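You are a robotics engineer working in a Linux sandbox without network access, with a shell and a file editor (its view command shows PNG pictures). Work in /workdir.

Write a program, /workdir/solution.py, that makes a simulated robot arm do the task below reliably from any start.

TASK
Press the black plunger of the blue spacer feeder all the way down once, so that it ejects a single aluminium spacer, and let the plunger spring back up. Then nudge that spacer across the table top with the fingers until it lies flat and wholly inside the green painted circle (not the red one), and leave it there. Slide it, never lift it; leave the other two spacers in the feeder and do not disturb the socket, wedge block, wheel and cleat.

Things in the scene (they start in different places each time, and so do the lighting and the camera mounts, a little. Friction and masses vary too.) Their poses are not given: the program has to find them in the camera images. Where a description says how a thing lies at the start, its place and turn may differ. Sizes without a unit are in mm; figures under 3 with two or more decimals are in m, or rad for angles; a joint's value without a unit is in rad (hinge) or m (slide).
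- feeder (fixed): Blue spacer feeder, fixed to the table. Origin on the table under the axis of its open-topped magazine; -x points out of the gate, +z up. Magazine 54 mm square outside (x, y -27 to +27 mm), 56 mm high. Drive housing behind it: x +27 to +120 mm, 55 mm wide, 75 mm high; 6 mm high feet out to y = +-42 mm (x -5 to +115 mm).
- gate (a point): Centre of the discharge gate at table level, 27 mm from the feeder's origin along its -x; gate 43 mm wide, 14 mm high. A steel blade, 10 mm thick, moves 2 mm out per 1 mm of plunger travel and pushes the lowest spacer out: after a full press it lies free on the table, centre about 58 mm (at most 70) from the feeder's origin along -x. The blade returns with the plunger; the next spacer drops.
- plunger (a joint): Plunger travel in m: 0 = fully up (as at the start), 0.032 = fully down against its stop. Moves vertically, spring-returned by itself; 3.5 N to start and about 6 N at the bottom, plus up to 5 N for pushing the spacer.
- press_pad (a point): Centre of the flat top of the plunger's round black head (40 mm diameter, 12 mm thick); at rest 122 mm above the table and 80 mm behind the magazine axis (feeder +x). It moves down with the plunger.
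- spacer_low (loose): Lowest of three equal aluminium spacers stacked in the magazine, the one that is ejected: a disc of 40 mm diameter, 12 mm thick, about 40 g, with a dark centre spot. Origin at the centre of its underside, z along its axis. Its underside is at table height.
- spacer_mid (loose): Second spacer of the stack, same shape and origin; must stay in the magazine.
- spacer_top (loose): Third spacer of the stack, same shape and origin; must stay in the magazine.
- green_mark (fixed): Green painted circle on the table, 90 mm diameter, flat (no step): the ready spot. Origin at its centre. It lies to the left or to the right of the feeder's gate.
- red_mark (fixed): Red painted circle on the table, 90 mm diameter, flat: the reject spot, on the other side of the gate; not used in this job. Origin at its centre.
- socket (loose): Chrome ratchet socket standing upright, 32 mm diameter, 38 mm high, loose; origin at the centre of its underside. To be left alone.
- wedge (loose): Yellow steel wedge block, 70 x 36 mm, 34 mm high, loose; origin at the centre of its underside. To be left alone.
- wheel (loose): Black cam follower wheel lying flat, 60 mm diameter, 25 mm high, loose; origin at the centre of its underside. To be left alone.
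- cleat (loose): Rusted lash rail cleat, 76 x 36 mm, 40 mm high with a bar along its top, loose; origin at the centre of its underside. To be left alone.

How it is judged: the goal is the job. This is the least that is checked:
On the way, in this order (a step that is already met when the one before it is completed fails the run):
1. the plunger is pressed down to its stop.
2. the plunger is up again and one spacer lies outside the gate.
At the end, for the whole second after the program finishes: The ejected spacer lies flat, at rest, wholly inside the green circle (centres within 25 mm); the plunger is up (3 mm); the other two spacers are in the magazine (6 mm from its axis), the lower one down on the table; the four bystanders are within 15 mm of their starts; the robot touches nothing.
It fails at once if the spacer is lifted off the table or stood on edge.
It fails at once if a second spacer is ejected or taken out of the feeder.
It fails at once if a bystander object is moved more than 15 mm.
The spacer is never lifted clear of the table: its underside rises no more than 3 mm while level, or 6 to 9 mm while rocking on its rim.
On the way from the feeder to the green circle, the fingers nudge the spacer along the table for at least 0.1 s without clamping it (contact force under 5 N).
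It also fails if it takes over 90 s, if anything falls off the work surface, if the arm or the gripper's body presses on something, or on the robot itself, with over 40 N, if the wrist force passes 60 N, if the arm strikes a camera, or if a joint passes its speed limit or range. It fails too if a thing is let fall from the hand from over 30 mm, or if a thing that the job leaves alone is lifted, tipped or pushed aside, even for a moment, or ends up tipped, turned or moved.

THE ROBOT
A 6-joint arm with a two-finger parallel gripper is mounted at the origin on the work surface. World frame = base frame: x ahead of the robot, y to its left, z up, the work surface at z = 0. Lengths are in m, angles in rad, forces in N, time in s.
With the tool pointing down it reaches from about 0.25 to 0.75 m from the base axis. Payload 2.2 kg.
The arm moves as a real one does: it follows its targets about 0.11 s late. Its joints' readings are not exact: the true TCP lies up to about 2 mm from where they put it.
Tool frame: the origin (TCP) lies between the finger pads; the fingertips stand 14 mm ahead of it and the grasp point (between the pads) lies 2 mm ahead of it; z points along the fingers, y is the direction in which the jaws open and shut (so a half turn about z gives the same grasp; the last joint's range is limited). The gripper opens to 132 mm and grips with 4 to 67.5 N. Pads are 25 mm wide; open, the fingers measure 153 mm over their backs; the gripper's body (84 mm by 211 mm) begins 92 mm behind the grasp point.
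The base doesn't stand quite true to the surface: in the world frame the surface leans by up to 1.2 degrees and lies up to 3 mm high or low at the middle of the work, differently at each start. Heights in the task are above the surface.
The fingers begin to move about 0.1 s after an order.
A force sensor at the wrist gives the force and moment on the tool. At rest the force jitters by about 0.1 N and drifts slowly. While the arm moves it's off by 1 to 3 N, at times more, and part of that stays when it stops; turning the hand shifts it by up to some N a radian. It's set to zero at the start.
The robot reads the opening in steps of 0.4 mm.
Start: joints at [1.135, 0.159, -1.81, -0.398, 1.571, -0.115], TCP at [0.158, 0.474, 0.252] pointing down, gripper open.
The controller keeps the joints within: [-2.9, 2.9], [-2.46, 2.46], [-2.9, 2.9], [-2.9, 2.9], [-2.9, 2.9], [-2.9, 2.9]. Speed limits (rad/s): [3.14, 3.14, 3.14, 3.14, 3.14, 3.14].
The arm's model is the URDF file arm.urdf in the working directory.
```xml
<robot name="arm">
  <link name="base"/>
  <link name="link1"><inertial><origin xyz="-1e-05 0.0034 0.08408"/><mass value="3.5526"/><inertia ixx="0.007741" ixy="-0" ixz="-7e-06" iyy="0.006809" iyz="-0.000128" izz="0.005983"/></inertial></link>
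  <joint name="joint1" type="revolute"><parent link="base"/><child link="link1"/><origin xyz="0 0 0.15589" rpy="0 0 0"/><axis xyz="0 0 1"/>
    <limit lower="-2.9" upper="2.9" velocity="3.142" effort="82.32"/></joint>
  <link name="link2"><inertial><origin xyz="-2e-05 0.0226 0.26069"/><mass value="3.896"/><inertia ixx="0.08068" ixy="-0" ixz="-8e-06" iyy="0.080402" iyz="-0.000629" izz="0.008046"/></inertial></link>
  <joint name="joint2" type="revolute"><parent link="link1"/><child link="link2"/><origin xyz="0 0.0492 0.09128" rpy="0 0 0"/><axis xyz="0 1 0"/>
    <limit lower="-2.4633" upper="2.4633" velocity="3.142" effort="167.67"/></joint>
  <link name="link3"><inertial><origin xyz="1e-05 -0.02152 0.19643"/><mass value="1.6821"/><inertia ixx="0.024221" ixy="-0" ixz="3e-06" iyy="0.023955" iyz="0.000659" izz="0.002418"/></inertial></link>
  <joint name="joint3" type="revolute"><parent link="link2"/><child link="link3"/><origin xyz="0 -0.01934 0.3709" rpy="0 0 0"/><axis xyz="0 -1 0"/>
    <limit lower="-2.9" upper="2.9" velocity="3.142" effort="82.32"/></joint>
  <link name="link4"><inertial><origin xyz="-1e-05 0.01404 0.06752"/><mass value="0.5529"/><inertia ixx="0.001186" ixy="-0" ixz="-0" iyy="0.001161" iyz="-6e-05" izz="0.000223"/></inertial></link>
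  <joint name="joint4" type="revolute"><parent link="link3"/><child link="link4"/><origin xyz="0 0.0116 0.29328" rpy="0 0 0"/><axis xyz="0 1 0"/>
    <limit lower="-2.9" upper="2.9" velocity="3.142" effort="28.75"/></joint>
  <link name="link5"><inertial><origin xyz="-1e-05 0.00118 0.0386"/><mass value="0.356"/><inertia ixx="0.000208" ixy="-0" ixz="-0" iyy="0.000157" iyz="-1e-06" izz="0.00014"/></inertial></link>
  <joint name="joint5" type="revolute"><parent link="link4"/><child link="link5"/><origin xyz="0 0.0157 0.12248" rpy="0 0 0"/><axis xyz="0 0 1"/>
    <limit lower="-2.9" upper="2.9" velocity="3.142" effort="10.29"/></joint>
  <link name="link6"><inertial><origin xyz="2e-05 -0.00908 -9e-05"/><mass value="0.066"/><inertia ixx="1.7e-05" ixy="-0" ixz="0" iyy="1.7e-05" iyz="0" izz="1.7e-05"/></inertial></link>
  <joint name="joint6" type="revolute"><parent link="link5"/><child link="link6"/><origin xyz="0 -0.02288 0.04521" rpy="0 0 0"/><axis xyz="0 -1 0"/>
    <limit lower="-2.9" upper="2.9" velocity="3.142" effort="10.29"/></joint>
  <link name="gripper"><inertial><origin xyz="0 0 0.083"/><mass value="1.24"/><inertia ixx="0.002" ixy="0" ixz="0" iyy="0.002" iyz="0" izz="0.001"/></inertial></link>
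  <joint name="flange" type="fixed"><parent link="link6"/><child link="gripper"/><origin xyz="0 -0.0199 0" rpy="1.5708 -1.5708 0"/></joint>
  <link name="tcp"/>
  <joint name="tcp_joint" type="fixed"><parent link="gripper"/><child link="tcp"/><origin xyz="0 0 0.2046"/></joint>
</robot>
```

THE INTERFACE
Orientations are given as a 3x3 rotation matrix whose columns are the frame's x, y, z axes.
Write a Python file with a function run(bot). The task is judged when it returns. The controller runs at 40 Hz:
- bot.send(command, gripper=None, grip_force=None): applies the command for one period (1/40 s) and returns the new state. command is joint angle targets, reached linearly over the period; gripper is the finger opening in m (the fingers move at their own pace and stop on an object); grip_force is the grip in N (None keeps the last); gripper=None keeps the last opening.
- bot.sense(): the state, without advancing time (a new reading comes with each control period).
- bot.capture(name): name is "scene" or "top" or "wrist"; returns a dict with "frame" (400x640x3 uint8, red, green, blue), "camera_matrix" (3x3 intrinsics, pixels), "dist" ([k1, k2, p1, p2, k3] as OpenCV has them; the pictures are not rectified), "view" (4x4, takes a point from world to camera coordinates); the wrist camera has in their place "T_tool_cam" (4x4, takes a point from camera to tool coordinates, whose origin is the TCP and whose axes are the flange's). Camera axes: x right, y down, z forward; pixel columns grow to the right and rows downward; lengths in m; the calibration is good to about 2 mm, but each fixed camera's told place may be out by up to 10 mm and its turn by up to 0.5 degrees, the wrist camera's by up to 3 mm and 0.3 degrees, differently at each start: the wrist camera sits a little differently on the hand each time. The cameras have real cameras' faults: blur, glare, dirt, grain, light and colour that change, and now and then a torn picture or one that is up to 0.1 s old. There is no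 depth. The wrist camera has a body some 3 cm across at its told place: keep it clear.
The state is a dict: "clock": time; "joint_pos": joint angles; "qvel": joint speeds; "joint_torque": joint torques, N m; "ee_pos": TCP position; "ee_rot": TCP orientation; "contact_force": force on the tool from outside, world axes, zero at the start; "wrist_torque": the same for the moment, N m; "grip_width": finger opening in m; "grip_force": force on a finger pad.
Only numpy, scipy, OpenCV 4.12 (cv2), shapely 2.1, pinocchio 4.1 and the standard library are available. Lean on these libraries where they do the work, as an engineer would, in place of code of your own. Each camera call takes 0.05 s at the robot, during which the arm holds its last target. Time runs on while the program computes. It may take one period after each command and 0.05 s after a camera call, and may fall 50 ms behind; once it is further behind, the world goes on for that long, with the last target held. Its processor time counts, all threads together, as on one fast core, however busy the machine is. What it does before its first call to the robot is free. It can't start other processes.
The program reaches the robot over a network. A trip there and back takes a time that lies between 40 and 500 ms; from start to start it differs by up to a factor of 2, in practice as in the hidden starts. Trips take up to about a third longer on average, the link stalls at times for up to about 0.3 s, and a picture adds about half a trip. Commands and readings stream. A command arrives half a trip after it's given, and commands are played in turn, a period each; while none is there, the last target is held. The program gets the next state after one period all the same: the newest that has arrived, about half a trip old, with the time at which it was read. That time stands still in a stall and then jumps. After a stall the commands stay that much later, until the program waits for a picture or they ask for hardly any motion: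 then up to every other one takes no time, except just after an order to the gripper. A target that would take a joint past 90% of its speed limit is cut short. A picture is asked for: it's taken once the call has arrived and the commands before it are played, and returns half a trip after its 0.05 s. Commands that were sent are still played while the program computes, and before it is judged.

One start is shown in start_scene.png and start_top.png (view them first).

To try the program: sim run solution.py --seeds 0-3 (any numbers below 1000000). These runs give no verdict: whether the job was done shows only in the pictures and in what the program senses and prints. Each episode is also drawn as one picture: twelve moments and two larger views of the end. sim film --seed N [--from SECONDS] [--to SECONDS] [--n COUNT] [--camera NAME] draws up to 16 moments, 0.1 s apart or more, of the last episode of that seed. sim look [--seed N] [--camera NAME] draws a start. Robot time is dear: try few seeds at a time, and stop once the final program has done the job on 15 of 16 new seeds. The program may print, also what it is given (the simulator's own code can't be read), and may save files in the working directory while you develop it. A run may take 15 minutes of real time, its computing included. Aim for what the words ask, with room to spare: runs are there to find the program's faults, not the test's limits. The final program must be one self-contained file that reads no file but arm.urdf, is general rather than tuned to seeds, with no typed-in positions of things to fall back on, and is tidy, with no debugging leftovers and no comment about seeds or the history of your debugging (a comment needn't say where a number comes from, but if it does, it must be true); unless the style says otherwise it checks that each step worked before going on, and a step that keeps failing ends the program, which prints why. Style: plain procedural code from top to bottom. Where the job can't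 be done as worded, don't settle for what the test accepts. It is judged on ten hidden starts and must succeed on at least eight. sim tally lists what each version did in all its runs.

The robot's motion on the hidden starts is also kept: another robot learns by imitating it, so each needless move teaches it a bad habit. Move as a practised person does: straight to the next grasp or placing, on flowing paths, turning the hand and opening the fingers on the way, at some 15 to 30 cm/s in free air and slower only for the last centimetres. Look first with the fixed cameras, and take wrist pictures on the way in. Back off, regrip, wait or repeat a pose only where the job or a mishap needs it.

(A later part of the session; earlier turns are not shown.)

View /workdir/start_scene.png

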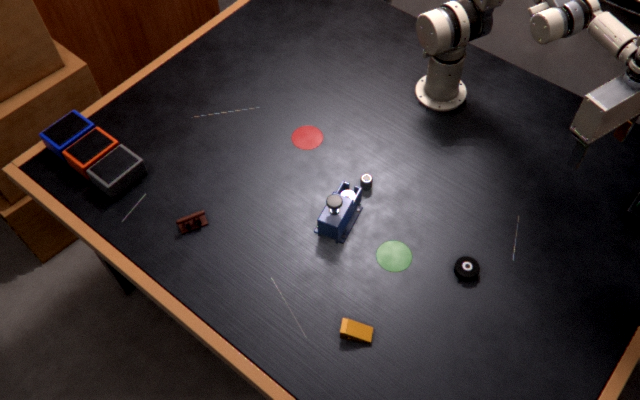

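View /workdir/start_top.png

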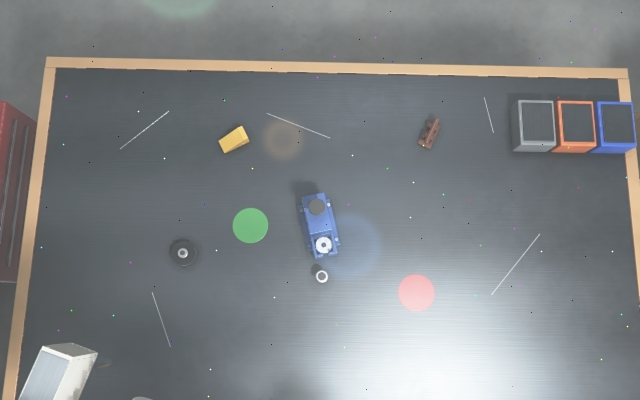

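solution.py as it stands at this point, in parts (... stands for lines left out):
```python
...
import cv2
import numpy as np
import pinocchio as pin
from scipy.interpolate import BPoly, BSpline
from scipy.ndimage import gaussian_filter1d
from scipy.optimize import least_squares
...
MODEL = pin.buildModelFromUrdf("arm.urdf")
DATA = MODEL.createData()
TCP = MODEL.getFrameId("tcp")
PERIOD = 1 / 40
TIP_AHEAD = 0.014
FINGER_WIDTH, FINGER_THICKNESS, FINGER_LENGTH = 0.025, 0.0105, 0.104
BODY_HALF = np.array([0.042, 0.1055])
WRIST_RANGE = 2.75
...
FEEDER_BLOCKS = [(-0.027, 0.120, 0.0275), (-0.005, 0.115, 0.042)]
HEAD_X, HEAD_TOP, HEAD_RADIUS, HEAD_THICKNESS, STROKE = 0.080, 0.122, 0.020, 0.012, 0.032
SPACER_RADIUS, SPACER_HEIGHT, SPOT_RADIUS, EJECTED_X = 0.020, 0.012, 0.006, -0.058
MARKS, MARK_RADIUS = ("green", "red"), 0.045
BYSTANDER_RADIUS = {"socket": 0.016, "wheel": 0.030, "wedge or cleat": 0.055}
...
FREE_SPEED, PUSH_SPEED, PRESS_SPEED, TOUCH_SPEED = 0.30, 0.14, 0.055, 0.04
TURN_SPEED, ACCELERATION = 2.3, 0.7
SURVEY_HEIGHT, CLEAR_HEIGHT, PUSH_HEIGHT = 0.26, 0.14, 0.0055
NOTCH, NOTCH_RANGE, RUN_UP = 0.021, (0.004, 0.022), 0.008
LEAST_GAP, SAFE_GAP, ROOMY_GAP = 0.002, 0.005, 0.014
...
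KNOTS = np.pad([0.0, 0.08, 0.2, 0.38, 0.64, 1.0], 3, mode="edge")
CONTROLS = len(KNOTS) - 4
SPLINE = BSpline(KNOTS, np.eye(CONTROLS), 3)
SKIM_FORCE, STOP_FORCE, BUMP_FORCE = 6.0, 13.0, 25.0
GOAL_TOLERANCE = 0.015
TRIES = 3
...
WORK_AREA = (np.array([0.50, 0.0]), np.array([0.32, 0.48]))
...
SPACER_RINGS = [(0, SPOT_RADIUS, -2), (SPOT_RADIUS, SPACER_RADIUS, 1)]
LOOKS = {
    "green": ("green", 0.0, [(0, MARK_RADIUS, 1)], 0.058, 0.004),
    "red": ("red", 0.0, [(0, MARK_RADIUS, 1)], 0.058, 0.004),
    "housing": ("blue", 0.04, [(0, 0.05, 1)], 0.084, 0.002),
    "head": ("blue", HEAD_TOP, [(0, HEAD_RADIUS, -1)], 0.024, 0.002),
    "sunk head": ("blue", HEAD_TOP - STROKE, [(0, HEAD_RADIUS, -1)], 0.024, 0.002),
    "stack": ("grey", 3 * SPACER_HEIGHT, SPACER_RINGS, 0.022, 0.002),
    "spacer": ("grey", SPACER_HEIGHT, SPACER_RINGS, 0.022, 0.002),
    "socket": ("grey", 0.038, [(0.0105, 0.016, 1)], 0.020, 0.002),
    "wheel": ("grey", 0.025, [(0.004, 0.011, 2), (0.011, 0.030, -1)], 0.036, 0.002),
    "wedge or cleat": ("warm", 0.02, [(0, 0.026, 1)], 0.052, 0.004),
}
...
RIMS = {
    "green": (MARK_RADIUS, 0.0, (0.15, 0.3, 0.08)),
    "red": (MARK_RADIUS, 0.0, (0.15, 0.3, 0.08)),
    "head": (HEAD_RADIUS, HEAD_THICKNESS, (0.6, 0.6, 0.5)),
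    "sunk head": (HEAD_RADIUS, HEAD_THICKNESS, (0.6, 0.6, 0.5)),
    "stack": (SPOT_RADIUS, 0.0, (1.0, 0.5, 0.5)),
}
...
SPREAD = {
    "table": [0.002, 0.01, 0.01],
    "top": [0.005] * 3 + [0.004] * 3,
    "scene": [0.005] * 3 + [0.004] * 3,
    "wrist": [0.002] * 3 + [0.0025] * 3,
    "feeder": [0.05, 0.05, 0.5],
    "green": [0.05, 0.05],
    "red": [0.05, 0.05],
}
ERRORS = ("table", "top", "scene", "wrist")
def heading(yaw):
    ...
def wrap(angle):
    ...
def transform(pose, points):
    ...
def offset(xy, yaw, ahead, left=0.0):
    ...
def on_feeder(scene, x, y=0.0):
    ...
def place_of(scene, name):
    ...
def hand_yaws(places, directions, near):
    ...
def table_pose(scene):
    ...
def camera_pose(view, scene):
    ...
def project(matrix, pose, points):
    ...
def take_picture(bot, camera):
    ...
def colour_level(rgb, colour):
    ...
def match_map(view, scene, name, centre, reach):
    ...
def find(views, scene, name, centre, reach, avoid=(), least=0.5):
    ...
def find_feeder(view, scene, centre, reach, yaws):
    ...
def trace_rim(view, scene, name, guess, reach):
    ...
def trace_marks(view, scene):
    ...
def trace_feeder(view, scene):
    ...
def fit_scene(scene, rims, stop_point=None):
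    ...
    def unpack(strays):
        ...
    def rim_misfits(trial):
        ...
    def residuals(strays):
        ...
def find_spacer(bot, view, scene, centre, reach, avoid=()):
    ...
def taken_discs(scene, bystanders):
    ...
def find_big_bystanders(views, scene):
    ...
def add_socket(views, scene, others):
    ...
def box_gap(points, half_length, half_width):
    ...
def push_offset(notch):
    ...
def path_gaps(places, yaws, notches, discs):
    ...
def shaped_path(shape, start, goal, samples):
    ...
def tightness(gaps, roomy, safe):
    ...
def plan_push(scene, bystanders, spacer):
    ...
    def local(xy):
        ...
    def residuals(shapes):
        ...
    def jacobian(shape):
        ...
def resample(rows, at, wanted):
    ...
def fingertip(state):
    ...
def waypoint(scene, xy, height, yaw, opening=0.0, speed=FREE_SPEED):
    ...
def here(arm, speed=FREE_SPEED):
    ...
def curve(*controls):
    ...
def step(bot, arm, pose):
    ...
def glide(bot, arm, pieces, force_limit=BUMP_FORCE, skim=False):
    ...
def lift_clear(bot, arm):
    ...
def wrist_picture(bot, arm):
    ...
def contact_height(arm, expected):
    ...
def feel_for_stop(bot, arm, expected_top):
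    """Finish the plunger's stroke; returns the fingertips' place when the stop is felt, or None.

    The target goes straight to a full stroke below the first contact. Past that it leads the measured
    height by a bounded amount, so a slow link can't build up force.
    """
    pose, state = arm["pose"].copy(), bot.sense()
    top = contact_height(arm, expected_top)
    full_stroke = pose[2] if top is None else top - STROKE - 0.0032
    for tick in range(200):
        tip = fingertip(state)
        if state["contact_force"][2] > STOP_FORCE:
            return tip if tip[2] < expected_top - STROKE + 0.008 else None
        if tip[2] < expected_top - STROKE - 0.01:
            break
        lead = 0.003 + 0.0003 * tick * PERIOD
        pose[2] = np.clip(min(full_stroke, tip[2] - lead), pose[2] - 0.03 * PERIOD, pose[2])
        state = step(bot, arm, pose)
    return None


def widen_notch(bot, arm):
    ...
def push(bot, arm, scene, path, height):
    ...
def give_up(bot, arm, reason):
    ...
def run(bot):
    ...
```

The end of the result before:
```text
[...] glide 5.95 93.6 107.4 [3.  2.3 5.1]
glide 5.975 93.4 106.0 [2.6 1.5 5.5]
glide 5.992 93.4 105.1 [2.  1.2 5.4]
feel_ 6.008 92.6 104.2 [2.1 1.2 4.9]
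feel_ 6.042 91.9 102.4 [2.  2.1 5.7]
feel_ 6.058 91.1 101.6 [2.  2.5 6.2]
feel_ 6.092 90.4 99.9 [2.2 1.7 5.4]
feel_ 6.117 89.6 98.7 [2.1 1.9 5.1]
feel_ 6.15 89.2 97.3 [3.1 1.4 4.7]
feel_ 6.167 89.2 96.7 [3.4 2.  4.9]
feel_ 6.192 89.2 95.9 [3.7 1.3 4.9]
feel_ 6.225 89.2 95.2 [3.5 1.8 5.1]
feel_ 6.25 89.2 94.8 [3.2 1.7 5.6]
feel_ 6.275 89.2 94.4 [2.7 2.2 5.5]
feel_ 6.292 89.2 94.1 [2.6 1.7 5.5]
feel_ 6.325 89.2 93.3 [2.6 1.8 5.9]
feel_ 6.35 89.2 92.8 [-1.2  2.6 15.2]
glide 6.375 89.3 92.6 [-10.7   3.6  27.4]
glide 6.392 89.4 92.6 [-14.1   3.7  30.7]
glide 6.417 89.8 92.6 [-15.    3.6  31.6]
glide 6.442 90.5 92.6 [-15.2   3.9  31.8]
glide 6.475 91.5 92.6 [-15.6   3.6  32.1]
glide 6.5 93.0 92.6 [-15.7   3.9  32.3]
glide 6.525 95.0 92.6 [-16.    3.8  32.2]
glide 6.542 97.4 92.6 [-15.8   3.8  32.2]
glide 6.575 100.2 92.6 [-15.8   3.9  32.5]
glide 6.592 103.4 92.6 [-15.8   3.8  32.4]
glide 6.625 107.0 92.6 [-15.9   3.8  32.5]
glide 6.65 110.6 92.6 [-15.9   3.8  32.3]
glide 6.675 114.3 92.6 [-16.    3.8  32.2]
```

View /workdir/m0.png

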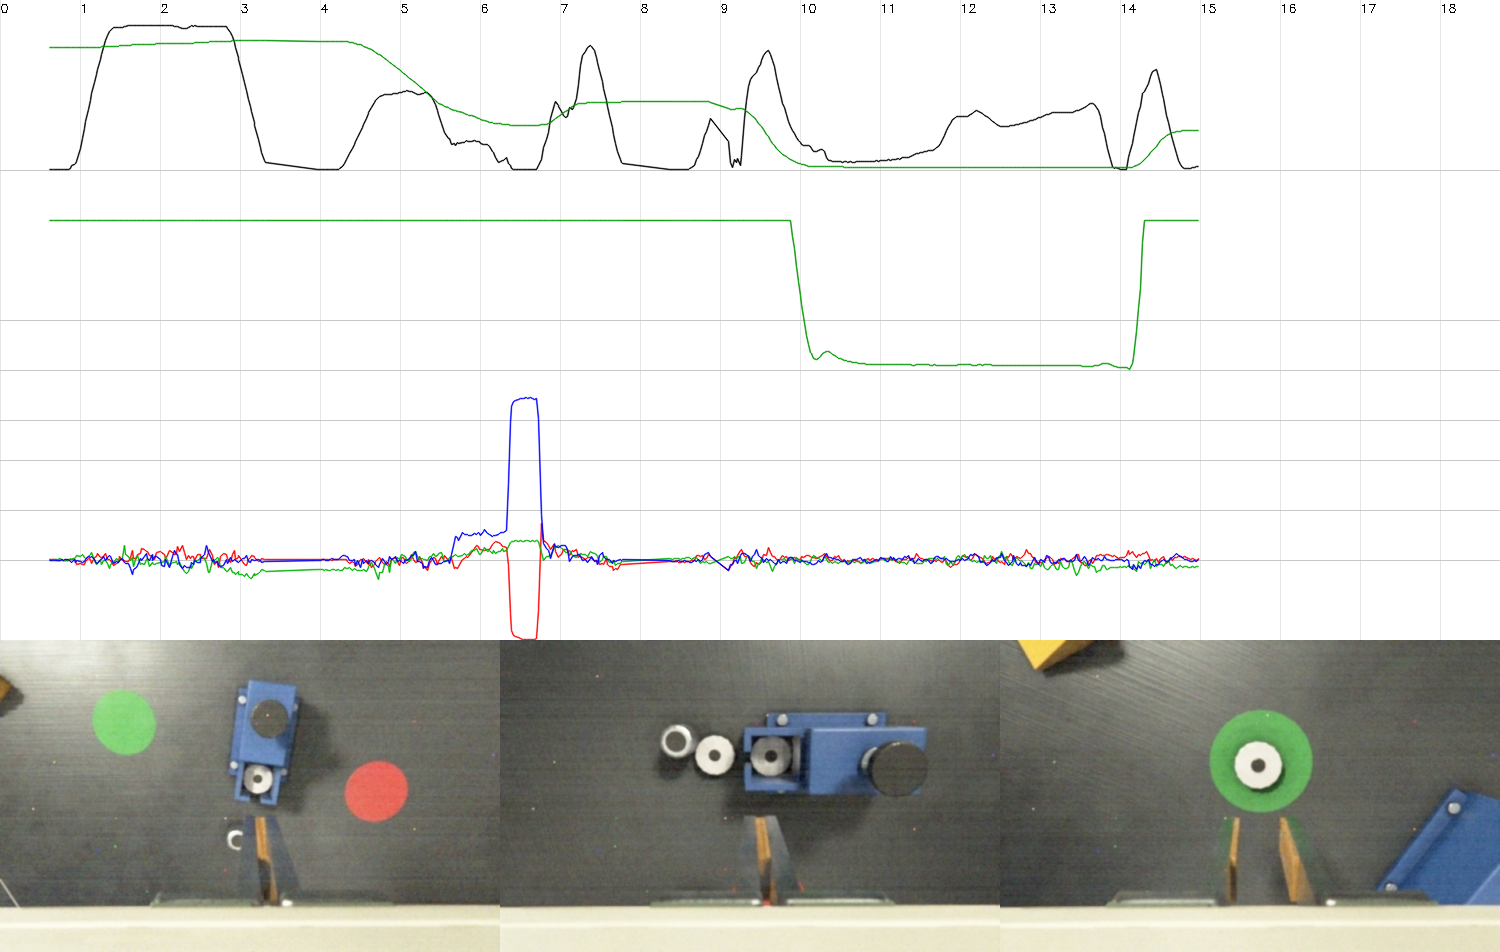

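```bash
cd /workdir; sed -i 's/top - STROKE - 0.0032/top - STROKE - 0.0026/; s/lead = 0.003 + 0.0003 \* tick/lead = 0.0024 + 0.0007 * tick/; s/for tick in range(200):/for tick in range(140):/' solution.py; cat -n solution.py | sed -n 1,330p
```

```bash
cd /workdir; cat -n solution.py | sed -n 331,720p; awk 'length>120{print FILENAME": "FNR}' solution.py
```

```text
     1	"""Eject one spacer from the feeder and nudge it into the green circle.
     2	
     3	The fixed cameras find things roughly. Wrist pictures taken on the way in, and the height at which
     4	the plunger meets its stop, then fix the table's lean, the cameras' errors and the places of things.
     5	The spacer is pushed in the notch between the slightly opened fingers, which keeps it centred.
     6	
     7	Lengths are in m and angles in rad. Places of things are in the table frame: the world frame, leaned
     8	and raised to lie in the table top. A hand pose is (x, y, z, yaw, opening) in the world frame: the
     9	point between the fingertips, with the fingers pointing down and the tool's x axis along yaw.
    10	"""
    11	import cv2
    12	import numpy as np
    13	import pinocchio as pin
    14	from scipy.interpolate import BPoly, BSpline
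    15	from scipy.ndimage import gaussian_filter1d
    16	from scipy.optimize import least_squares
    17	
    18	cv2.setNumThreads(1)
    19	
    20	# The robot.
    21	MODEL = pin.buildModelFromUrdf("arm.urdf")
    22	DATA = MODEL.createData()
    23	TCP = MODEL.getFrameId("tcp")
    24	PERIOD = 1 / 40
    25	TIP_AHEAD = 0.014
    26	FINGER_WIDTH, FINGER_THICKNESS, FINGER_LENGTH = 0.025, 0.0105, 0.104
    27	BODY_HALF = np.array([0.042, 0.1055])
    28	WRIST_RANGE = 2.75
    29	
    30	# The things. Feeder blocks are (x from, x to, half width) in the feeder's frame.
    31	FEEDER_BLOCKS = [(-0.027, 0.120, 0.0275), (-0.005, 0.115, 0.042)]
    32	HEAD_X, HEAD_TOP, HEAD_RADIUS, HEAD_THICKNESS, STROKE = 0.080, 0.122, 0.020, 0.012, 0.032
    33	SPACER_RADIUS, SPACER_HEIGHT, SPOT_RADIUS, EJECTED_X = 0.020, 0.012, 0.006, -0.058
    34	MARKS, MARK_RADIUS = ("green", "red"), 0.045
    35	BYSTANDER_RADIUS = {"socket": 0.016, "wheel": 0.030, "wedge or cleat": 0.055}
    36	
    37	# The moves.
    38	FREE_SPEED, PUSH_SPEED, PRESS_SPEED, TOUCH_SPEED = 0.30, 0.14, 0.055, 0.04
    39	TURN_SPEED, ACCELERATION = 2.3, 0.7
    40	SURVEY_HEIGHT, CLEAR_HEIGHT, PUSH_HEIGHT = 0.26, 0.14, 0.0055
    41	NOTCH, NOTCH_RANGE, RUN_UP = 0.021, (0.004, 0.022), 0.008
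    42	LEAST_GAP, SAFE_GAP, ROOMY_GAP = 0.002, 0.005, 0.014
    43	
    44	# The spline that shapes a push. Its knots crowd towards the start, where room is scarce.
    45	KNOTS = np.pad([0.0, 0.08, 0.2, 0.38, 0.64, 1.0], 3, mode="edge")
    46	CONTROLS = len(KNOTS) - 4
    47	SPLINE = BSpline(KNOTS, np.eye(CONTROLS), 3)
    48	SKIM_FORCE, STOP_FORCE, BUMP_FORCE = 6.0, 13.0, 25.0
    49	GOAL_TOLERANCE = 0.015
    50	TRIES = 3
    51	
    52	# The square searched for things, as (centre, half side): the arm's reach ahead of it.
    53	WORK_AREA = (np.array([0.50, 0.0]), np.array([0.32, 0.48]))
    54	
    55	# How round things look from above: colour, height, rings as (from, to, weight), half side of the
    56	# template, and the size of a search cell.
    57	SPACER_RINGS = [(0, SPOT_RADIUS, -2), (SPOT_RADIUS, SPACER_RADIUS, 1)]
    58	LOOKS = {
    59	    "green": ("green", 0.0, [(0, MARK_RADIUS, 1)], 0.058, 0.004),
    60	    "red": ("red", 0.0, [(0, MARK_RADIUS, 1)], 0.058, 0.004),
    61	    "housing": ("blue", 0.04, [(0, 0.05, 1)], 0.084, 0.002),
    62	    "head": ("blue", HEAD_TOP, [(0, HEAD_RADIUS, -1)], 0.024, 0.002),
    63	    "sunk head": ("blue", HEAD_TOP - STROKE, [(0, HEAD_RADIUS, -1)], 0.024, 0.002),
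    64	    "stack": ("grey", 3 * SPACER_HEIGHT, SPACER_RINGS, 0.022, 0.002),
    65	    "spacer": ("grey", SPACER_HEIGHT, SPACER_RINGS, 0.022, 0.002),
    66	    "socket": ("grey", 0.038, [(0.0105, 0.016, 1)], 0.020, 0.002),
    67	    "wheel": ("grey", 0.025, [(0.004, 0.011, 2), (0.011, 0.030, -1)], 0.036, 0.002),
    68	    "wedge or cleat": ("warm", 0.02, [(0, 0.026, 1)], 0.052, 0.004),
    69	}
    70	
    71	# Rims that are traced to a fraction of a pixel: radius, height of the side wall, and the doubt in
    72	# pixels about the rim's size, centre and shape. The stack's rim is that of its dark centre spot.
    73	RIMS = {
    74	    "green": (MARK_RADIUS, 0.0, (0.15, 0.3, 0.08)),
    75	    "red": (MARK_RADIUS, 0.0, (0.15, 0.3, 0.08)),
    76	    "head": (HEAD_RADIUS, HEAD_THICKNESS, (0.6, 0.6, 0.5)),
    77	    "sunk head": (HEAD_RADIUS, HEAD_THICKNESS, (0.6, 0.6, 0.5)),
    78	    "stack": (SPOT_RADIUS, 0.0, (1.0, 0.5, 0.5)),
    79	}
    80	
    81	# What is fitted, and how far each figure is expected to stray. The table has a height and two
    82	# leans, each camera a shift and a turn away from its told place.
    83	SPREAD = {
    84	    "table": [0.002, 0.01, 0.01],
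    85	    "top": [0.005] * 3 + [0.004] * 3,
    86	    "scene": [0.005] * 3 + [0.004] * 3,
    87	    "wrist": [0.002] * 3 + [0.0025] * 3,
    88	    "feeder": [0.05, 0.05, 0.5],
    89	    "green": [0.05, 0.05],
    90	    "red": [0.05, 0.05],
    91	}
    92	ERRORS = ("table", "top", "scene", "wrist")
    93	
    94	
    95	# ---------------------------------------------------------------- geometry
    96	
    97	def heading(yaw):
    98	    return np.stack([np.cos(yaw), np.sin(yaw)], axis=-1)
    99	
   100	
   101	def wrap(angle):
   102	    return (angle + np.pi) % (2 * np.pi) - np.pi
   103	
   104	
   105	def transform(pose, points):
   106	    return np.asarray(points) @ pose[:3, :3].T + pose[:3, 3]
   107	
   108	
   109	def offset(xy, yaw, ahead, left=0.0):
   110	    return xy + ahead * heading(yaw) + left * heading(yaw + np.pi / 2)
   111	
   112	
   113	def on_feeder(scene, x, y=0.0):
   114	    return offset(scene["feeder"][:2], scene["feeder"][2], x, y)
   115	
   116	
   117	def place_of(scene, name):
   118	    if name in ("head", "stack"):
   119	        return on_feeder(scene, HEAD_X if name == "head" else 0.0)
   120	    return scene[name]
   121	
   122	
   123	def hand_yaws(places, directions, near):
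   124	    """Yaws along the directions, give or take half turns, that the wrist can reach; or None."""
   125	    azimuths = np.arctan2(places[:, 1], places[:, 0])
   126	    options = [directions + half_turns * np.pi for half_turns in range(-4, 5)]
   127	    options = [option for option in options if np.abs(option - azimuths).max() < WRIST_RANGE]
   128	    return min(options, key=lambda option: abs(option[0] - near), default=None)
   129	
   130	
   131	def table_pose(scene):
   132	    height, roll, pitch = scene["table"]
   133	    turn = pin.rpy.rpyToMatrix(roll, pitch, 0.0)
   134	    middle = np.append(WORK_AREA[0], 0.0)
   135	    return pin.SE3(turn, middle - turn @ middle + [0.0, 0.0, height]).homogeneous
   136	
   137	
   138	def camera_pose(view, scene):
   139	    """The corrected pose of a picture's camera in the table frame."""
   140	    correction = pin.exp6(scene[view["camera"]]).homogeneous
   141	    return np.linalg.inv(table_pose(scene)) @ view["told"] @ correction
   142	
   143	
   144	def project(matrix, pose, points):
   145	    pixels = transform(np.linalg.inv(pose), points) @ matrix.T
   146	    return (pixels[..., :2] / pixels[..., 2:]).astype(np.float32)
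   147	
   148	
   149	# ---------------------------------------------------------------- seeing
   150	
   151	def take_picture(bot, camera):
   152	    """An undistorted picture, its camera's told pose, and a mask of what the hand leaves in sight."""
   153	    shot = bot.capture(camera)
   154	    matrix = np.array(shot["camera_matrix"])
   155	    rgb = cv2.undistort(cv2.medianBlur(shot["frame"], 3), matrix, np.array(shot["dist"]))
   156	    in_sight = np.zeros(rgb.shape[:2], np.uint8)
   157	    in_sight[3:-3, 3:-3] = 1
   158	    if camera == "wrist":
   159	        state = bot.sense()
   160	        mount = np.array(shot["T_tool_cam"])
   161	        told = pin.SE3(np.array(state["ee_rot"]), np.array(state["ee_pos"])).homogeneous @ mount
   162	        inner, outer = state["grip_width"] / 2 - 0.003, state["grip_width"] / 2 + FINGER_THICKNESS + 0.003
   163	        root, front = TIP_AHEAD - FINGER_LENGTH, FINGER_WIDTH / 2 + 0.003
   164	        parts = [((-front, front), (side * inner, side * outer), (root, TIP_AHEAD)) for side in (-1, 1)]
   165	        parts.append(((-BODY_HALF[0], 0.021), (-BODY_HALF[1], BODY_HALF[1]), (root - 0.02, root)))
   166	        for xs, ys, zs in parts:
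   167	            corners = project(matrix, mount, [(x, y, z) for x in xs for y in ys for z in zs])
   168	            cv2.fillConvexPoly(in_sight, cv2.convexHull(corners.astype(np.int32)), 0)
   169	    else:
   170	        told = np.linalg.inv(shot["view"])
   171	    return {"camera": camera, "matrix": matrix, "told": told, "rgb": rgb.astype(np.float32), "in_sight": in_sight}
   172	
   173	
   174	def colour_level(rgb, colour):
   175	    red, green, blue = cv2.split(rgb)
   176	    if colour == "green":
   177	        return green - np.maximum(red, blue)
   178	    if colour == "red":
   179	        return red - np.maximum(green, blue)
   180	    if colour == "blue":
   181	        return blue - red
   182	    if colour == "warm":
   183	        return red - blue
   184	    return (red + green + blue) / 3
   185	
   186	
   187	def match_map(view, scene, name, centre, reach):
   188	    """How well the picture matches a thing's look, for each cell of the table within reach of centre."""
   189	    colour, height, rings, half_side, cell = LOOKS[name]
   190	    margin = round(half_side / cell)
   191	    steps = np.arange(-margin, margin + 1) * cell
   192	    radius = np.hypot(*np.meshgrid(steps, steps))
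   193	    template = sum(weight * np.clip(np.minimum(high - radius, radius - low if low else cell) / cell + 0.5, 0, 1)
   194	                   for low, high, weight in rings)
   195	    template = ((template - template.mean()) / (template.std() * template.size)).astype(np.float32)
   196	
   197	    half = np.round(np.broadcast_to(reach, 2) / cell).astype(int) + margin
   198	    x0, y0 = centre - half * cell
   199	    cells_to_table = np.array([[cell, 0, x0], [0, cell, y0], [0, 0, height], [0, 0, 1]])
   200	    warp = view["matrix"] @ (np.linalg.inv(camera_pose(view, scene)) @ cells_to_table)[:3]
   201	    size, flags = tuple(2 * half + 1), cv2.INTER_LINEAR | cv2.WARP_INVERSE_MAP
   202	    rgb = cv2.warpPerspective(view["rgb"], warp, size, flags=flags, borderMode=cv2.BORDER_REPLICATE)
   203	    in_sight = cv2.warpPerspective(view["in_sight"], warp, size, flags=flags)
   204	
   205	    if colour == "grey":
   206	        level, noise = colour_level(rgb, "grey"), 6.0
   207	    else:
   208	        level, noise = colour_level(rgb, colour) / (colour_level(rgb, "grey") + 40), 0.02
   209	    variance = cv2.blur(level * level, template.shape) - cv2.blur(level, template.shape) ** 2
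   210	    match = cv2.filter2D(level, -1, template) / np.sqrt(np.maximum(variance, 0) + noise ** 2)
   211	    return (np.maximum(match, 0) * in_sight)[margin:-margin, margin:-margin]
   212	
   213	
   214	def find(views, scene, name, centre, reach, avoid=(), least=0.5):
   215	    """The place where the pictures best match a thing, away from the avoided discs, or None."""
   216	    cell = LOOKS[name][4]
   217	    maps = np.array([match_map(view, scene, name, centre, reach) for view in views])
   218	    xs, ys = (centre[axis] + (np.arange(n) - n // 2) * cell for axis, n in enumerate(maps.shape[:0:-1]))
   219	    votes = (maps ** 2).sum(axis=0)
   220	    for xy, radius in avoid:
   221	        votes[(xs - xy[0]) ** 2 + (ys[:, None] - xy[1]) ** 2 < radius ** 2] = 0
   222	    row, column = np.unravel_index(votes.argmax(), votes.shape)
   223	    if votes[row, column] == 0 or maps[:, row, column].max() < least:
   224	        return None
   225	    rows, columns = slice(max(row - 1, 0), row + 2), slice(max(column - 1, 0), column + 2)
   226	    weights = votes[rows, columns] - votes[rows, columns].min() + 1e-9
   227	    return np.array([weights.sum(axis=0) @ xs[columns], weights.sum(axis=1) @ ys[rows]]) / weights.sum()
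   228	
   229	
   230	def find_feeder(view, scene, centre, reach, yaws):
   231	    """The feeder pose at which the stack, the housing and the head together match best, or None."""
   232	    cell = LOOKS["stack"][4]
   233	    span, margin = 2 * round(reach / cell) + 1, round(HEAD_X / cell)
   234	    parts = [(match_map(view, scene, name, centre, (span // 2 + margin) * cell), x)
   235	             for name, x in (("stack", 0.0), ("housing", 0.05), ("head", HEAD_X))]
   236	    best_match, best_pose = 0.4 * len(parts), None
   237	    for yaw in yaws:
   238	        total = 0
   239	        for part, x in parts:
   240	            column, row = margin + np.round(x * heading(yaw) / cell).astype(int)
   241	            total = total + part[row:row + span, column:column + span]
   242	        _, match, _, where = cv2.minMaxLoc(total)
   243	        if match > best_match:
   244	            best_match, best_pose = match, np.append(centre + (np.array(where) - span // 2) * cell, yaw)
   245	    return best_pose
   246	
   247	
   248	def trace_rim(view, scene, name, guess, reach):
   249	    """A list of one traced outline (rays through its points, and their weights); empty if it isn't clear."""
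   250	    centre = find([view], scene, name, guess, reach, least=0.35)
   251	    if centre is None:
   252	        return []
   253	    height = LOOKS[name][1]
   254	    radius, wall, (size_doubt, centre_doubt, shape_doubt) = RIMS[name]
   255	    pose = camera_pose(view, scene)
   256	    pixel = transform(np.linalg.inv(pose), [*centre, height])[2] / view["matrix"][0, 0]
   257	    angles = np.linspace(0, 2 * np.pi, 60, endpoint=False)
   258	    outward = heading(angles)
   259	
   260	    # A side wall has rounded edges: the outline runs low on the near side and high on the far side.
   261	    heights = height - wall * np.where(outward @ (pose[:2, 3] - centre) > radius, 0.75, 0.25)
   262	
   263	    # The steepness of the colour along each spoke, with the camera's gamma undone.
   264	    window = min(3.0, 0.6 * radius / pixel)
   265	    shifts = np.arange(-3.5 * window, 3.5 * window, 0.1)
   266	    spokes = centre + outward[:, None] * (radius + shifts * pixel)[:, None]
   267	    spokes = np.dstack([spokes, np.broadcast_to(heights[:, None], spokes.shape[:2])])
   268	    pixels = project(view["matrix"], pose, spokes)
   269	    profiles = cv2.remap(view["rgb"], pixels, None, cv2.INTER_LINEAR) ** 2.2
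   270	    steepness = np.linalg.norm(gaussian_filter1d(profiles, 10, axis=1, order=1, mode="nearest"), axis=2)
   271	
   272	    # Centre the circle where it crosses the most steps, and take each spoke's steepest step near it.
   273	    nudges = np.mgrid[-1:1:17j, -1:1:17j].reshape(2, -1).T * min(1.7 * window, 0.25 * radius / pixel)
   274	    crossings = np.searchsorted(shifts, nudges @ outward.T)
   275	    support = np.sqrt(steepness[np.arange(len(angles)), crossings]).sum(axis=1)
   276	    away = np.abs(shifts - shifts[crossings[support.argmax()], None])
   277	    steepest = (steepness * (away < window)).argmax(axis=1)
   278	    usable = (cv2.remap(view["in_sight"], pixels, None, cv2.INTER_NEAREST) | (away > window)).all(axis=1)
   279	    usable &= away[np.arange(len(angles)), steepest] < 0.8 * window
   280	
   281	    # Keep the points that agree on one circle.
   282	    waves = np.column_stack([np.ones_like(angles), outward, heading(2 * angles)])
   283	    keep = usable
   284	    for tolerance in (1.5, 1.0, 0.8):
   285	        circle = np.linalg.lstsq(waves[keep, :3], shifts[steepest][keep], rcond=None)[0]
   286	        misfit = shifts[steepest] - waves[:, :3] @ circle
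   287	        keep = usable & (np.abs(misfit) < tolerance)
   288	    if keep.mean() < 0.45:
   289	        return []
   290	    common = waves[keep] * [size_doubt, centre_doubt, centre_doubt, shape_doubt, shape_doubt]
   291	    covariance = common @ common.T + (0.15 ** 2 + 2 * misfit[keep].var()) * np.eye(keep.sum())
   292	    return [{"view": view, "name": name, "heights": heights[keep],
   293	             "rays": transform(np.linalg.inv(pose), spokes[keep, steepest[keep]]),
   294	             "weights": np.linalg.inv(np.linalg.cholesky(covariance)) / pixel}]
   295	
   296	
   297	def trace_marks(view, scene):
   298	    return [rim for name in MARKS if name in scene for rim in trace_rim(view, scene, name, scene[name], 0.032)]
   299	
   300	
   301	def trace_feeder(view, scene):
   302	    """The outlines of the full stack and the plunger's head, as far as a picture shows them."""
   303	    feeder = find_feeder(view, scene, scene["feeder"][:2], 0.03, scene["feeder"][2] + np.linspace(-0.1, 0.1, 7))
   304	    if feeder is None:
   305	        return []
   306	    head = offset(feeder[:2], feeder[2], HEAD_X)
   307	    return trace_rim(view, scene, "stack", feeder[:2], 0.004) + trace_rim(view, scene, "head", head, 0.006)
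   308	
   309	
   310	def fit_scene(scene, rims, stop_point=None):
   311	    """Fit the scene to the outlines and to the felt plunger stop; returns the outlines that agree."""
   312	    names = [name for name in SPREAD if name in scene]
   313	    splits = np.cumsum([len(SPREAD[name]) for name in names])[:-1]
   314	    spread = np.concatenate([SPREAD[name] for name in names])
   315	    expected = np.concatenate([0 * scene[name] if name in ERRORS else scene[name] for name in names])
   316	
   317	    def unpack(strays):
   318	        return dict(zip(names, np.split(expected + strays * spread, splits)))
   319	
   320	    def rim_misfits(trial):
   321	        views = {id(rim["view"]): rim["view"] for rim in rims}
   322	        poses = {key: camera_pose(view, trial) for key, view in views.items()}
   323	        misfits = []
   324	        for rim in rims:
   325	            pose = poses[id(rim["view"])]
   326	            rays = rim["rays"] @ pose[:3, :3].T
   327	            points = pose[:2, 3] + rays[:, :2] * ((rim["heights"] - pose[2, 3]) / rays[:, 2])[:, None]
   328	            distances = np.hypot(*(points - place_of(trial, rim["name"])).T)
   329	            misfits.append(rim["weights"] @ (distances - RIMS[rim["name"]][0]))
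   330	        return misfits
```

```text
   331	
   332	    def residuals(strays):
   333	        trial = unpack(strays)
   334	        parts = [strays] + rim_misfits(trial)
   335	        if stop_point is not None:
   336	            height = transform(np.linalg.inv(table_pose(trial)), stop_point)[2]
   337	            parts.append([(height - (HEAD_TOP - STROKE)) / 0.0003])
   338	        return np.concatenate(parts)
   339	
   340	    rims = list(rims)
   341	    while rims:
   342	        fitted = unpack(least_squares(residuals, np.zeros_like(spread), method="lm", ftol=1e-2).x)
   343	        excess = [misfit @ misfit - len(misfit) for misfit in rim_misfits(fitted)]
   344	        if max(excess) < 25:
   345	            scene.update(fitted)
   346	            break
   347	        rims.pop(int(np.argmax(excess)))
   348	    return rims
   349	
   350	
   351	def find_spacer(bot, view, scene, centre, reach, avoid=()):
   352	    """The ejected spacer's place near centre, from a wrist picture or else from all the cameras."""
   353	    spacer = find([view], scene, "spacer", centre, reach, avoid, least=0.47)
   354	    if spacer is None:
   355	        views = [view, take_picture(bot, "top"), take_picture(bot, "scene")]
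   356	        spacer = find(views, scene, "spacer", centre, reach, avoid, least=0.47)
   357	    return spacer
   358	
   359	
   360	def taken_discs(scene, bystanders):
   361	    """Discs that cover the feeder and the bystanders, where nothing else is to be looked for."""
   362	    discs = [(on_feeder(scene, x), 0.036) for x in (0.0, 0.04, 0.08, 0.11)]
   363	    return discs + [(xy, BYSTANDER_RADIUS[name] + 0.01) for name, xy in bystanders]
   364	
   365	
   366	def find_big_bystanders(views, scene):
   367	    """The wheel, the wedge and the cleat as (name, place), as far as the pictures show them."""
   368	    marks = [(scene[name], MARK_RADIUS + 0.012) for name in MARKS if name in scene]
   369	    found = []
   370	    for name, avoid in (("wheel", []), ("wedge or cleat", marks), ("wedge or cleat", marks)):
   371	        xy = find(views, scene, name, *WORK_AREA, avoid + taken_discs(scene, found), least=0.4)
   372	        if xy is not None:
   373	            found.append((name, xy))
   374	    return found
   375	
   376	
   377	def add_socket(views, scene, others):
   378	    """The other bystanders and the socket, its place taken from the newest picture if that shows it."""
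   379	    wheels = [(name, xy) for name, xy in others if name == "wheel"]
   380	    xy = find(views, scene, "socket", *WORK_AREA, taken_discs(scene, wheels), least=0.4)
   381	    if xy is None:
   382	        return others
   383	    closer = find(views[-1:], scene, "socket", xy, 0.008, least=0.55)
   384	    return others + [("socket", xy if closer is None else closer)]
   385	
   386	
   387	# ---------------------------------------------------------------- planning the push
   388	
   389	# Here points of the table are complex numbers x + iy in the feeder's frame. A path is the spacer's
   390	# places, the hand's directions and the notch's widths.
   391	
   392	def box_gap(points, half_length, half_width):
   393	    """Signed distance of points from a box centred on the origin."""
   394	    dx, dy = np.abs(points.real) - half_length, np.abs(points.imag) - half_width
   395	    return np.hypot(np.maximum(dx, 0), np.maximum(dy, 0)) + np.minimum(np.maximum(dx, dy), 0)
   396	
   397	
   398	def push_offset(notch):
   399	    """How far the fingers' middle is behind the centre of a spacer that is seated in the notch."""
   400	    return np.sqrt(SPACER_RADIUS ** 2 - notch ** 2 / 4) + FINGER_WIDTH / 2
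   401	
   402	
   403	def path_gaps(places, yaws, notches, discs):
   404	    """The gaps round the spacer, and those round the hand, along a path that starts with the run-up."""
   405	    facing = np.exp(1j * yaws)
   406	    tips = places - facing * push_offset(notches)
   407	    tips = np.concatenate([tips[..., :1] - RUN_UP * facing[..., :1], tips], axis=-1)
   408	    places, facing, notches = (np.concatenate([each[..., :1], each], axis=-1) for each in (places, facing, notches))
   409	    fingers = FINGER_WIDTH / 2, notches / 2 + FINGER_THICKNESS
   410	    corners = np.array([tips + facing * (x * fingers[0] + 1j * y * fingers[1]) for x in (-1, 1) for y in (-1, 1)])
   411	    spacer_gaps, finger_gaps = [], []
   412	    for x0, x1, half in FEEDER_BLOCKS:
   413	        spacer_gaps.append(box_gap(places - (x0 + x1) / 2, (x1 - x0) / 2, half) - SPACER_RADIUS)
   414	        finger_gaps += list(box_gap(corners - (x0 + x1) / 2, (x1 - x0) / 2, half))
   415	        finger_gaps += [box_gap((x + 1j * y - tips) / facing, *fingers) for x in (x0, x1) for y in (-half, half)]
   416	    spacer_gaps = [np.min(spacer_gaps, axis=0)] + [np.abs(places - at) - SPACER_RADIUS - size for at, size in discs]
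   417	    hand_gaps = [np.min(finger_gaps, axis=0), box_gap((HEAD_X - tips) / facing, *BODY_HALF) - HEAD_RADIUS]
   418	    hand_gaps += [box_gap((at - tips) / facing, *fingers) - size for at, size in discs]
   419	    return np.stack(spacer_gaps, axis=-1), np.stack(hand_gaps, axis=-1)
   420	
   421	
   422	def shaped_path(shape, start, goal, samples):
   423	    """The path for a spline's inner control points, its slips and its notch widths."""
   424	    shares = np.linspace(0, 1, samples)
   425	    basis, slope = SPLINE(shares).T, SPLINE(shares, nu=1).T
   426	    xs, ys, slips, widths = np.split(shape, np.cumsum([CONTROLS - 2, CONTROLS - 2, CONTROLS]), axis=-1)
   427	    ends = np.ones_like(xs[..., :1])
   428	    controls = np.concatenate([start * ends, xs + 1j * ys, goal * ends], axis=-1)
   429	
   430	    # A notch that narrowed, or a wide one, would wedge the spacer between the pads.
   431	    notches = np.minimum.accumulate(np.clip(widths, *NOTCH_RANGE)[..., ::-1], axis=-1)[..., ::-1] @ basis
   432	
   433	    # The notch can carry the spacer sideways by up to its half angle; only a part of that is used.
   434	    slip = 0.9 * np.arcsin(notches / 2 / SPACER_RADIUS) ** 2 * (np.tanh(slips) @ basis)
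   435	    return controls @ basis, np.unwrap(np.angle(controls @ slope)) + slip, notches
   436	
   437	
   438	def tightness(gaps, roomy, safe):
   439	    return (np.maximum(roomy - gaps, 0) / 0.005) ** 2 + np.maximum(safe - gaps, 0) / 0.0004
   440	
   441	
   442	def plan_push(scene, bystanders, spacer):
   443	    """Rows of (x, y, hand direction, notch, least gap) that take the spacer to the goal, or None.
   444	
   445	    The path is bent to be short and gently curved and to keep its gaps open. The notch narrows only
   446	    where there is no other way through.
   447	    """
   448	    origin, axis = complex(*scene["feeder"][:2]), scene["feeder"][2]
   449	
   450	    def local(xy):
   451	        return (complex(*xy) - origin) * np.exp(-1j * axis)
   452	
   453	    start, goal = local(spacer), local(scene["green"])
   454	    discs = [(local(xy), BYSTANDER_RADIUS[name]) for name, xy in bystanders]
   455	
   456	    def residuals(shapes):
   457	        places, yaws, notches = shaped_path(shapes, start, goal, 70)
   458	        lengths = np.abs(np.diff(places))
   459	        steps = np.pad(lengths, ((0, 0), (2, 0)), mode="edge")[..., None]
   460	        spacer_gaps, hand_gaps = path_gaps(places, yaws, notches, discs)
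   461	
   462	        # The spacer's own gaps can only open gradually from what they are at the start.
   463	        first = spacer_gaps[:, :1]
   464	        roomy = np.minimum(first + 0.1 * np.cumsum(steps, axis=1), ROOMY_GAP)
   465	        tight = np.concatenate([tightness(spacer_gaps, roomy, np.minimum(first, SAFE_GAP)),
   466	                                tightness(hand_gaps, ROOMY_GAP, SAFE_GAP)], axis=-1)
   467	        return np.hstack([(tight * np.sqrt(steps / 0.01)).reshape(len(shapes), -1),
   468	                          60 * lengths / np.sqrt(abs(goal - start)),
   469	                          0.4 * np.diff(yaws) / np.sqrt(lengths + 1e-4),
   470	                          20 * np.diff(np.log(lengths + 1e-5)),
   471	                          0.3 * shapes[:, -2 * CONTROLS:-CONTROLS],
   472	                          (NOTCH - shapes[:, -CONTROLS:]) / 0.005])
   473	
   474	    def jacobian(shape):
   475	        values = residuals(shape - 1e-6 * np.eye(len(shape) + 1, len(shape), -1))
   476	        return (values[0] - values[1:]).T / 1e-6
   477	
   478	    # Start from leaving the gate on the goal's side; failing that, from detours round the front.
   479	    side = 1j * np.copysign(0.05, goal.imag - start.imag)
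   480	    routes = [[side * min(abs(goal.imag - start.imag) / 0.1, 1)], [side, 2 * side - 0.05],
   481	              [0.4 * side, 0.8 * side - 0.05, 2 * side - 0.07], [-0.4 * side, -0.6 * side - 0.06, side - 0.08],
   482	              [-side, -side - 0.1, side - 0.1]]
   483	    scale = [0.02] * (2 * CONTROLS - 4) + [1.0] * CONTROLS + [0.005] * CONTROLS
   484	    best_path, best_cost = None, np.inf
   485	    for route in routes:
   486	        corners = np.array([start, *(start + np.array(route)), goal])
   487	        travelled = np.append(0, np.cumsum(np.abs(np.diff(corners))))
   488	        inner = np.interp(travelled[-1] * np.convolve(KNOTS[2:-2], np.ones(3) / 3, "valid"), travelled, corners)
   489	        guess = np.concatenate([inner.real, inner.imag, np.zeros(CONTROLS), NOTCH + np.linspace(-0.0005, 0, CONTROLS)])
   490	        fit = least_squares(lambda shape: residuals(shape[None])[0], guess, jacobian, x_scale=scale,
   491	                            ftol=1e-3, max_nfev=60)
   492	        places, yaws, notches = shaped_path(fit.x, start, goal, 200)
   493	        spacer_gaps, hand_gaps = path_gaps(places, yaws, notches, discs)
   494	        clear = hand_gaps.min() > LEAST_GAP and (spacer_gaps > np.minimum(spacer_gaps[0] - 0.001, LEAST_GAP)).all()
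   495	        gaps = np.hstack([spacer_gaps, hand_gaps]).min(axis=1)
   496	        places = origin + places * np.exp(1j * axis)
   497	        path = np.column_stack([places.real, places.imag, yaws + axis, notches, gaps[1:]])
   498	        if clear and fit.cost < best_cost and hand_yaws(path[:, :2], path[:, 2], 0.0) is not None:
   499	            best_path, best_cost = path, fit.cost
   500	            if gaps.min() > ROOMY_GAP / 2 and np.ptp(yaws) < np.pi / 2:
   501	                break
   502	    return best_path
   503	
   504	
   505	# ---------------------------------------------------------------- moving
   506	
   507	def resample(rows, at, wanted):
   508	    return np.column_stack([np.interp(wanted, at, column) for column in rows.T])
   509	
   510	
   511	def fingertip(state):
   512	    return np.array(state["ee_pos"]) + TIP_AHEAD * np.array(state["ee_rot"])[:, 2]
   513	
   514	
   515	def waypoint(scene, xy, height, yaw, opening=0.0, speed=FREE_SPEED):
   516	    """The hand pose over a place on the table, followed by the speed allowed there."""
   517	    return np.array([*transform(table_pose(scene), [*xy, height]), yaw, opening, speed])
   518	
   519	
   520	def here(arm, speed=FREE_SPEED):
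   521	    return np.append(arm["pose"], speed)
   522	
   523	
   524	def curve(*controls):
   525	    """Waypoints along the Bezier curve with these control waypoints."""
   526	    return BPoly(np.array(controls)[:, None], [0, 1])(np.linspace(0, 1, 60))
   527	
   528	
   529	def step(bot, arm, pose):
   530	    """Send the hand to a pose for one period. arm keeps the last targets and the felt (height, force)."""
   531	    goal = pin.SE3(pin.rpy.rpyToMatrix(np.pi, 0.0, float(pose[3])), pose[:3] + [0.0, 0.0, TIP_AHEAD])
   532	    joints = arm["joints"]
   533	    for _ in range(3):
   534	        jacobian = pin.computeFrameJacobian(MODEL, DATA, joints, TCP)
   535	        pin.framesForwardKinematics(MODEL, DATA, joints)
   536	        joints = joints + np.linalg.solve(jacobian, pin.log6(DATA.oMf[TCP].actInv(goal)).vector)
   537	    opening = round(pose[4], 4)
   538	    new_order = opening != round(arm["pose"][4], 4)
   539	    state = bot.send(joints, gripper=opening if new_order else None, grip_force=10.0 if new_order else None)
   540	    arm.update(joints=joints, pose=pose.copy())
   541	    arm["felt"].append((fingertip(state)[2], state["contact_force"][2]))
   542	    return state
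   543	
   544	
   545	def glide(bot, arm, pieces, force_limit=BUMP_FORCE, skim=False):
   546	    """Follow pieces of waypoints in one flowing move, from rest to rest. False if the hand bumps.
   547	
   548	    When skimming, the hand gives way upward as long as the fingertips feel the table.
   549	    """
   550	    path = np.vstack([here(arm)] + pieces)
   551	    scale = np.array([1, 1, 1, FREE_SPEED / TURN_SPEED])
   552	    travelled = np.append(0, np.cumsum(np.linalg.norm(np.diff(path[:, :4], axis=0) * scale, axis=1) + 1e-9))
   553	    marks, spacing = np.linspace(0, travelled[-1], round(1000 * travelled[-1]) + 3, retstep=True)
   554	    path = resample(path, travelled, marks)
   555	
   556	    # Squared speeds along the path: slower in bends, and with bounded speeding up and braking.
   557	    tangents = np.gradient(path[:, :4] * scale, spacing, axis=0)
   558	    bend = np.linalg.norm(gaussian_filter1d(tangents, 2, axis=0, order=1, mode="nearest"), axis=1) / spacing
   559	    squared = np.minimum(path[:, 5] ** 2, ACCELERATION / (bend + 1e-9))
   560	    squared[[0, -1]] = 0
   561	    ramp = 2 * ACCELERATION * marks
   562	    squared = np.minimum(np.minimum.accumulate(squared - ramp) + ramp,
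   563	                         np.minimum.accumulate((squared + ramp)[::-1])[::-1] - ramp)
   564	    speeds = np.sqrt(np.maximum(squared, 0))
   565	    times = np.append(0, np.cumsum(2 * spacing / (speeds[1:] + speeds[:-1])))
   566	    poses = resample(path[:, :5], times, np.arange(-PERIOD, times[-1] + 3 * PERIOD, PERIOD))
   567	
   568	    resting_force, lift = np.array(bot.sense()["contact_force"]), 0.0
   569	    for pose in gaussian_filter1d(poses, 1.2, axis=0, mode="nearest"):
   570	        force = step(bot, arm, pose + [0, 0, lift, 0, 0])["contact_force"] - resting_force
   571	        if np.linalg.norm(force) > force_limit:
   572	            return False
   573	        if skim and force[2] > SKIM_FORCE:
   574	            lift = min(lift + 0.0002, 0.004)
   575	    return True
   576	
   577	
   578	def lift_clear(bot, arm):
   579	    """Raise the fingers from where they are to above everything on the table."""
   580	    tip = fingertip(bot.sense())
   581	    if tip[2] < CLEAR_HEIGHT - 0.01:
   582	        rise = [np.array([*tip[:2], z, *arm["pose"][3:], 0.15]) for z in (tip[2] + 0.002, CLEAR_HEIGHT)]
   583	        glide(bot, arm, rise, force_limit=np.inf)
   584	
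   585	
   586	def wrist_picture(bot, arm):
   587	    """A wrist picture, taken as soon as the arm has caught up with its target."""
   588	    for _ in range(40):
   589	        state = step(bot, arm, arm["pose"])
   590	        if np.abs(state["qvel"]).max() < 0.04 and np.linalg.norm(fingertip(state) - arm["pose"][:3]) < 0.002:
   591	            break
   592	    return take_picture(bot, "wrist")
   593	
   594	
   595	def contact_height(arm, expected):
   596	    """The height, near the expected one, at which the upward force stepped up just now; or None."""
   597	    felt = np.array(arm["felt"][-60:])
   598	    heights, forces = felt[np.abs(felt[:, 0] - expected) < 0.012].T
   599	    if len(forces) < 6:
   600	        return None
   601	    last_free = np.cumsum(forces - forces.mean())[:-1].argmin()
   602	    rise = forces[last_free + 1:].mean() - forces[:last_free + 1].mean()
   603	    return max(heights[last_free], expected - 0.002) if rise > 2.5 else None
   604	
   605	
   606	def feel_for_stop(bot, arm, expected_top):
   607	    """Finish the plunger's stroke; returns the fingertips' place when the stop is felt, or None.
   608	
   609	    The target goes straight to a full stroke below the first contact. Past that it leads the measured
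   610	    height by a bounded amount, so a slow link can't build up force.
   611	    """
   612	    pose, state = arm["pose"].copy(), bot.sense()
   613	    top = contact_height(arm, expected_top)
   614	    full_stroke = pose[2] if top is None else top - STROKE - 0.0026
   615	    for tick in range(140):
   616	        tip = fingertip(state)
   617	        if state["contact_force"][2] > STOP_FORCE:
   618	            return tip if tip[2] < expected_top - STROKE + 0.008 else None
   619	        if tip[2] < expected_top - STROKE - 0.01:
   620	            break
   621	        lead = 0.0024 + 0.0007 * tick * PERIOD
   622	        pose[2] = np.clip(min(full_stroke, tip[2] - lead), pose[2] - 0.03 * PERIOD, pose[2])
   623	        state = step(bot, arm, pose)
   624	    return None
   625	
   626	
   627	def widen_notch(bot, arm):
   628	    """Open the fingers a little, and hold still for as long as they bear on the spacer."""
   629	    pose = arm["pose"] + [0, 0, 0, 0, 0.006]
   630	    for _ in range(20):
   631	        if step(bot, arm, pose)["grip_force"] < 0.3:
   632	            break
   633	
   634	
   635	def push(bot, arm, scene, path, height):
   636	    """Lower the fingers behind the spacer, push it along the path and rise to where it is in sight."""
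   637	    places, directions, notches, gaps = path[:, :2], *path[:, 2:].T
   638	    tips = offset(places, directions, -push_offset(notches)[:, None])
   639	    yaws = hand_yaws(places, directions, arm["pose"][3])
   640	    travelled = np.append(0, np.cumsum(np.linalg.norm(np.diff(places, axis=0), axis=1)))
   641	    speeds = np.clip(np.minimum(3.5 * travelled + 0.02, 12 * gaps), TOUCH_SPEED, PUSH_SPEED)
   642	
   643	    landing, grip = offset(tips[0], directions[0], -RUN_UP), (yaws[0], notches[0])
   644	    descent = curve(here(arm), waypoint(scene, landing, CLEAR_HEIGHT - 0.01, *grip),
   645	                    waypoint(scene, landing, 0.07, *grip))
   646	    seating = curve(waypoint(scene, landing, height + 0.010, *grip, 0.08),
   647	                    waypoint(scene, landing, height, *grip, TOUCH_SPEED),
   648	                    waypoint(scene, (landing + tips[0]) / 2, height, *grip, TOUCH_SPEED))
   649	    slide = [waypoint(scene, xy, height, *rest) for xy, *rest in zip(tips, yaws, notches, speeds)]
   650	    arrived = glide(bot, arm, [descent, seating] + slide, skim=True)
   651	    widen_notch(bot, arm)
   652	    if not arrived:
   653	        return False
   654	
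   655	    # The wrist camera looks along the tool's x axis; if that points back, go on over the spacer.
   656	    leaving, grip = offset(tips[-1], directions[-1], -0.007), arm["pose"][3:]
   657	    retreat = [curve(here(arm, 0.05), waypoint(scene, leaving, height, *grip, 0.08),
   658	                     waypoint(scene, leaving, 0.02, *grip)), waypoint(scene, leaving, 0.08, *grip)]
   659	    if np.cos(yaws[-1] - directions[-1]) < 0:
   660	        retreat.append(curve(retreat[-1], waypoint(scene, leaving, CLEAR_HEIGHT, *grip),
   661	                             waypoint(scene, offset(places[-1], yaws[-1], -0.02), CLEAR_HEIGHT, *grip)))
   662	    return glide(bot, arm, retreat)
   663	
   664	
   665	def give_up(bot, arm, reason):
   666	    print("Stopped:", reason)
   667	    lift_clear(bot, arm)
   668	
   669	
   670	# ---------------------------------------------------------------- the job
   671	
   672	def run(bot):
   673	    state = bot.sense()
   674	    yaw = np.arctan2(state["ee_rot"][1][0], state["ee_rot"][0][0])
   675	    pose = np.array([*fingertip(state), yaw, state["grip_width"]])
   676	    arm = {"joints": np.array(state["joint_pos"]), "pose": pose, "felt": []}
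   677	    scene = {name: np.zeros(len(SPREAD[name])) for name in ERRORS}
   678	
   679	    # Find the feeder and the circles roughly with the fixed cameras.
   680	    for _ in range(TRIES):
   681	        fixed_views = [take_picture(bot, "top"), take_picture(bot, "scene")]
   682	        for name in MARKS:
   683	            xy = find(fixed_views, scene, name, *WORK_AREA, least=0.6)
   684	            if xy is not None:
   685	                scene[name] = xy
   686	        housing = find(fixed_views, scene, "housing", *WORK_AREA, least=0.45)
   687	        if housing is not None and "green" in scene:
   688	            break
   689	    if housing is None:
   690	        return give_up(bot, arm, "the fixed cameras do not show the feeder.")
   691	
   692	    # On the way to the plunger, pass where the wrist camera has the feeder and both circles in sight.
   693	    outward = np.arctan2(housing[1], housing[0])
   694	    sideways = [0.0] + [(scene[name] - housing) @ heading(outward + np.pi / 2) for name in MARKS if name in scene]
   695	    survey = offset(housing, outward, -0.07, (min(sideways) + max(sideways)) / 2)
   696	    if not glide(bot, arm, [waypoint(scene, survey, SURVEY_HEIGHT, outward)]):
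   697	        return give_up(bot, arm, "the hand bumped into something on the way to the feeder.")
   698	    for attempt in range(TRIES):
   699	        view = wrist_picture(bot, arm)
   700	        views = fixed_views + [view]
   701	        green = find(views, scene, "green", *WORK_AREA, least=0.6)
   702	        feeder = find_feeder(views[attempt - 1], scene, housing, 0.09, np.linspace(-np.pi, np.pi, 120))
   703	        if green is None or feeder is None:
   704	            continue
   705	        scene.update(green=green, feeder=feeder)
   706	        rims = fit_scene(scene, [rim for each in views for rim in trace_marks(each, scene) + trace_feeder(each, scene)])
   707	        if {"head", "stack", "green"} <= {rim["name"] for rim in rims} and sum(rim["view"] is view for rim in rims) > 1:
   708	            break
   709	    else:
   710	        return give_up(bot, arm, "the feeder and the green circle could not be measured.")
   711	
   712	    # The feeder must not shove a bystander with the spacer.
   713	    big_bystanders = find_big_bystanders(views, scene)
   714	    for name, xy in add_socket(views, scene, big_bystanders):
   715	        overlap = SPACER_RADIUS + BYSTANDER_RADIUS[name] - np.linalg.norm(xy - on_feeder(scene, EJECTED_X))
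   716	        if overlap > 0.003:
   717	            return give_up(bot, arm, f"the {name} stands in front of the gate; the spacer would shove it "
   718	                                     f"about {1000 * overlap:.0f} mm.")
   719	
   720	    # Press the plunger with the shut fingers, the hand already turned to the green circle's side.
```

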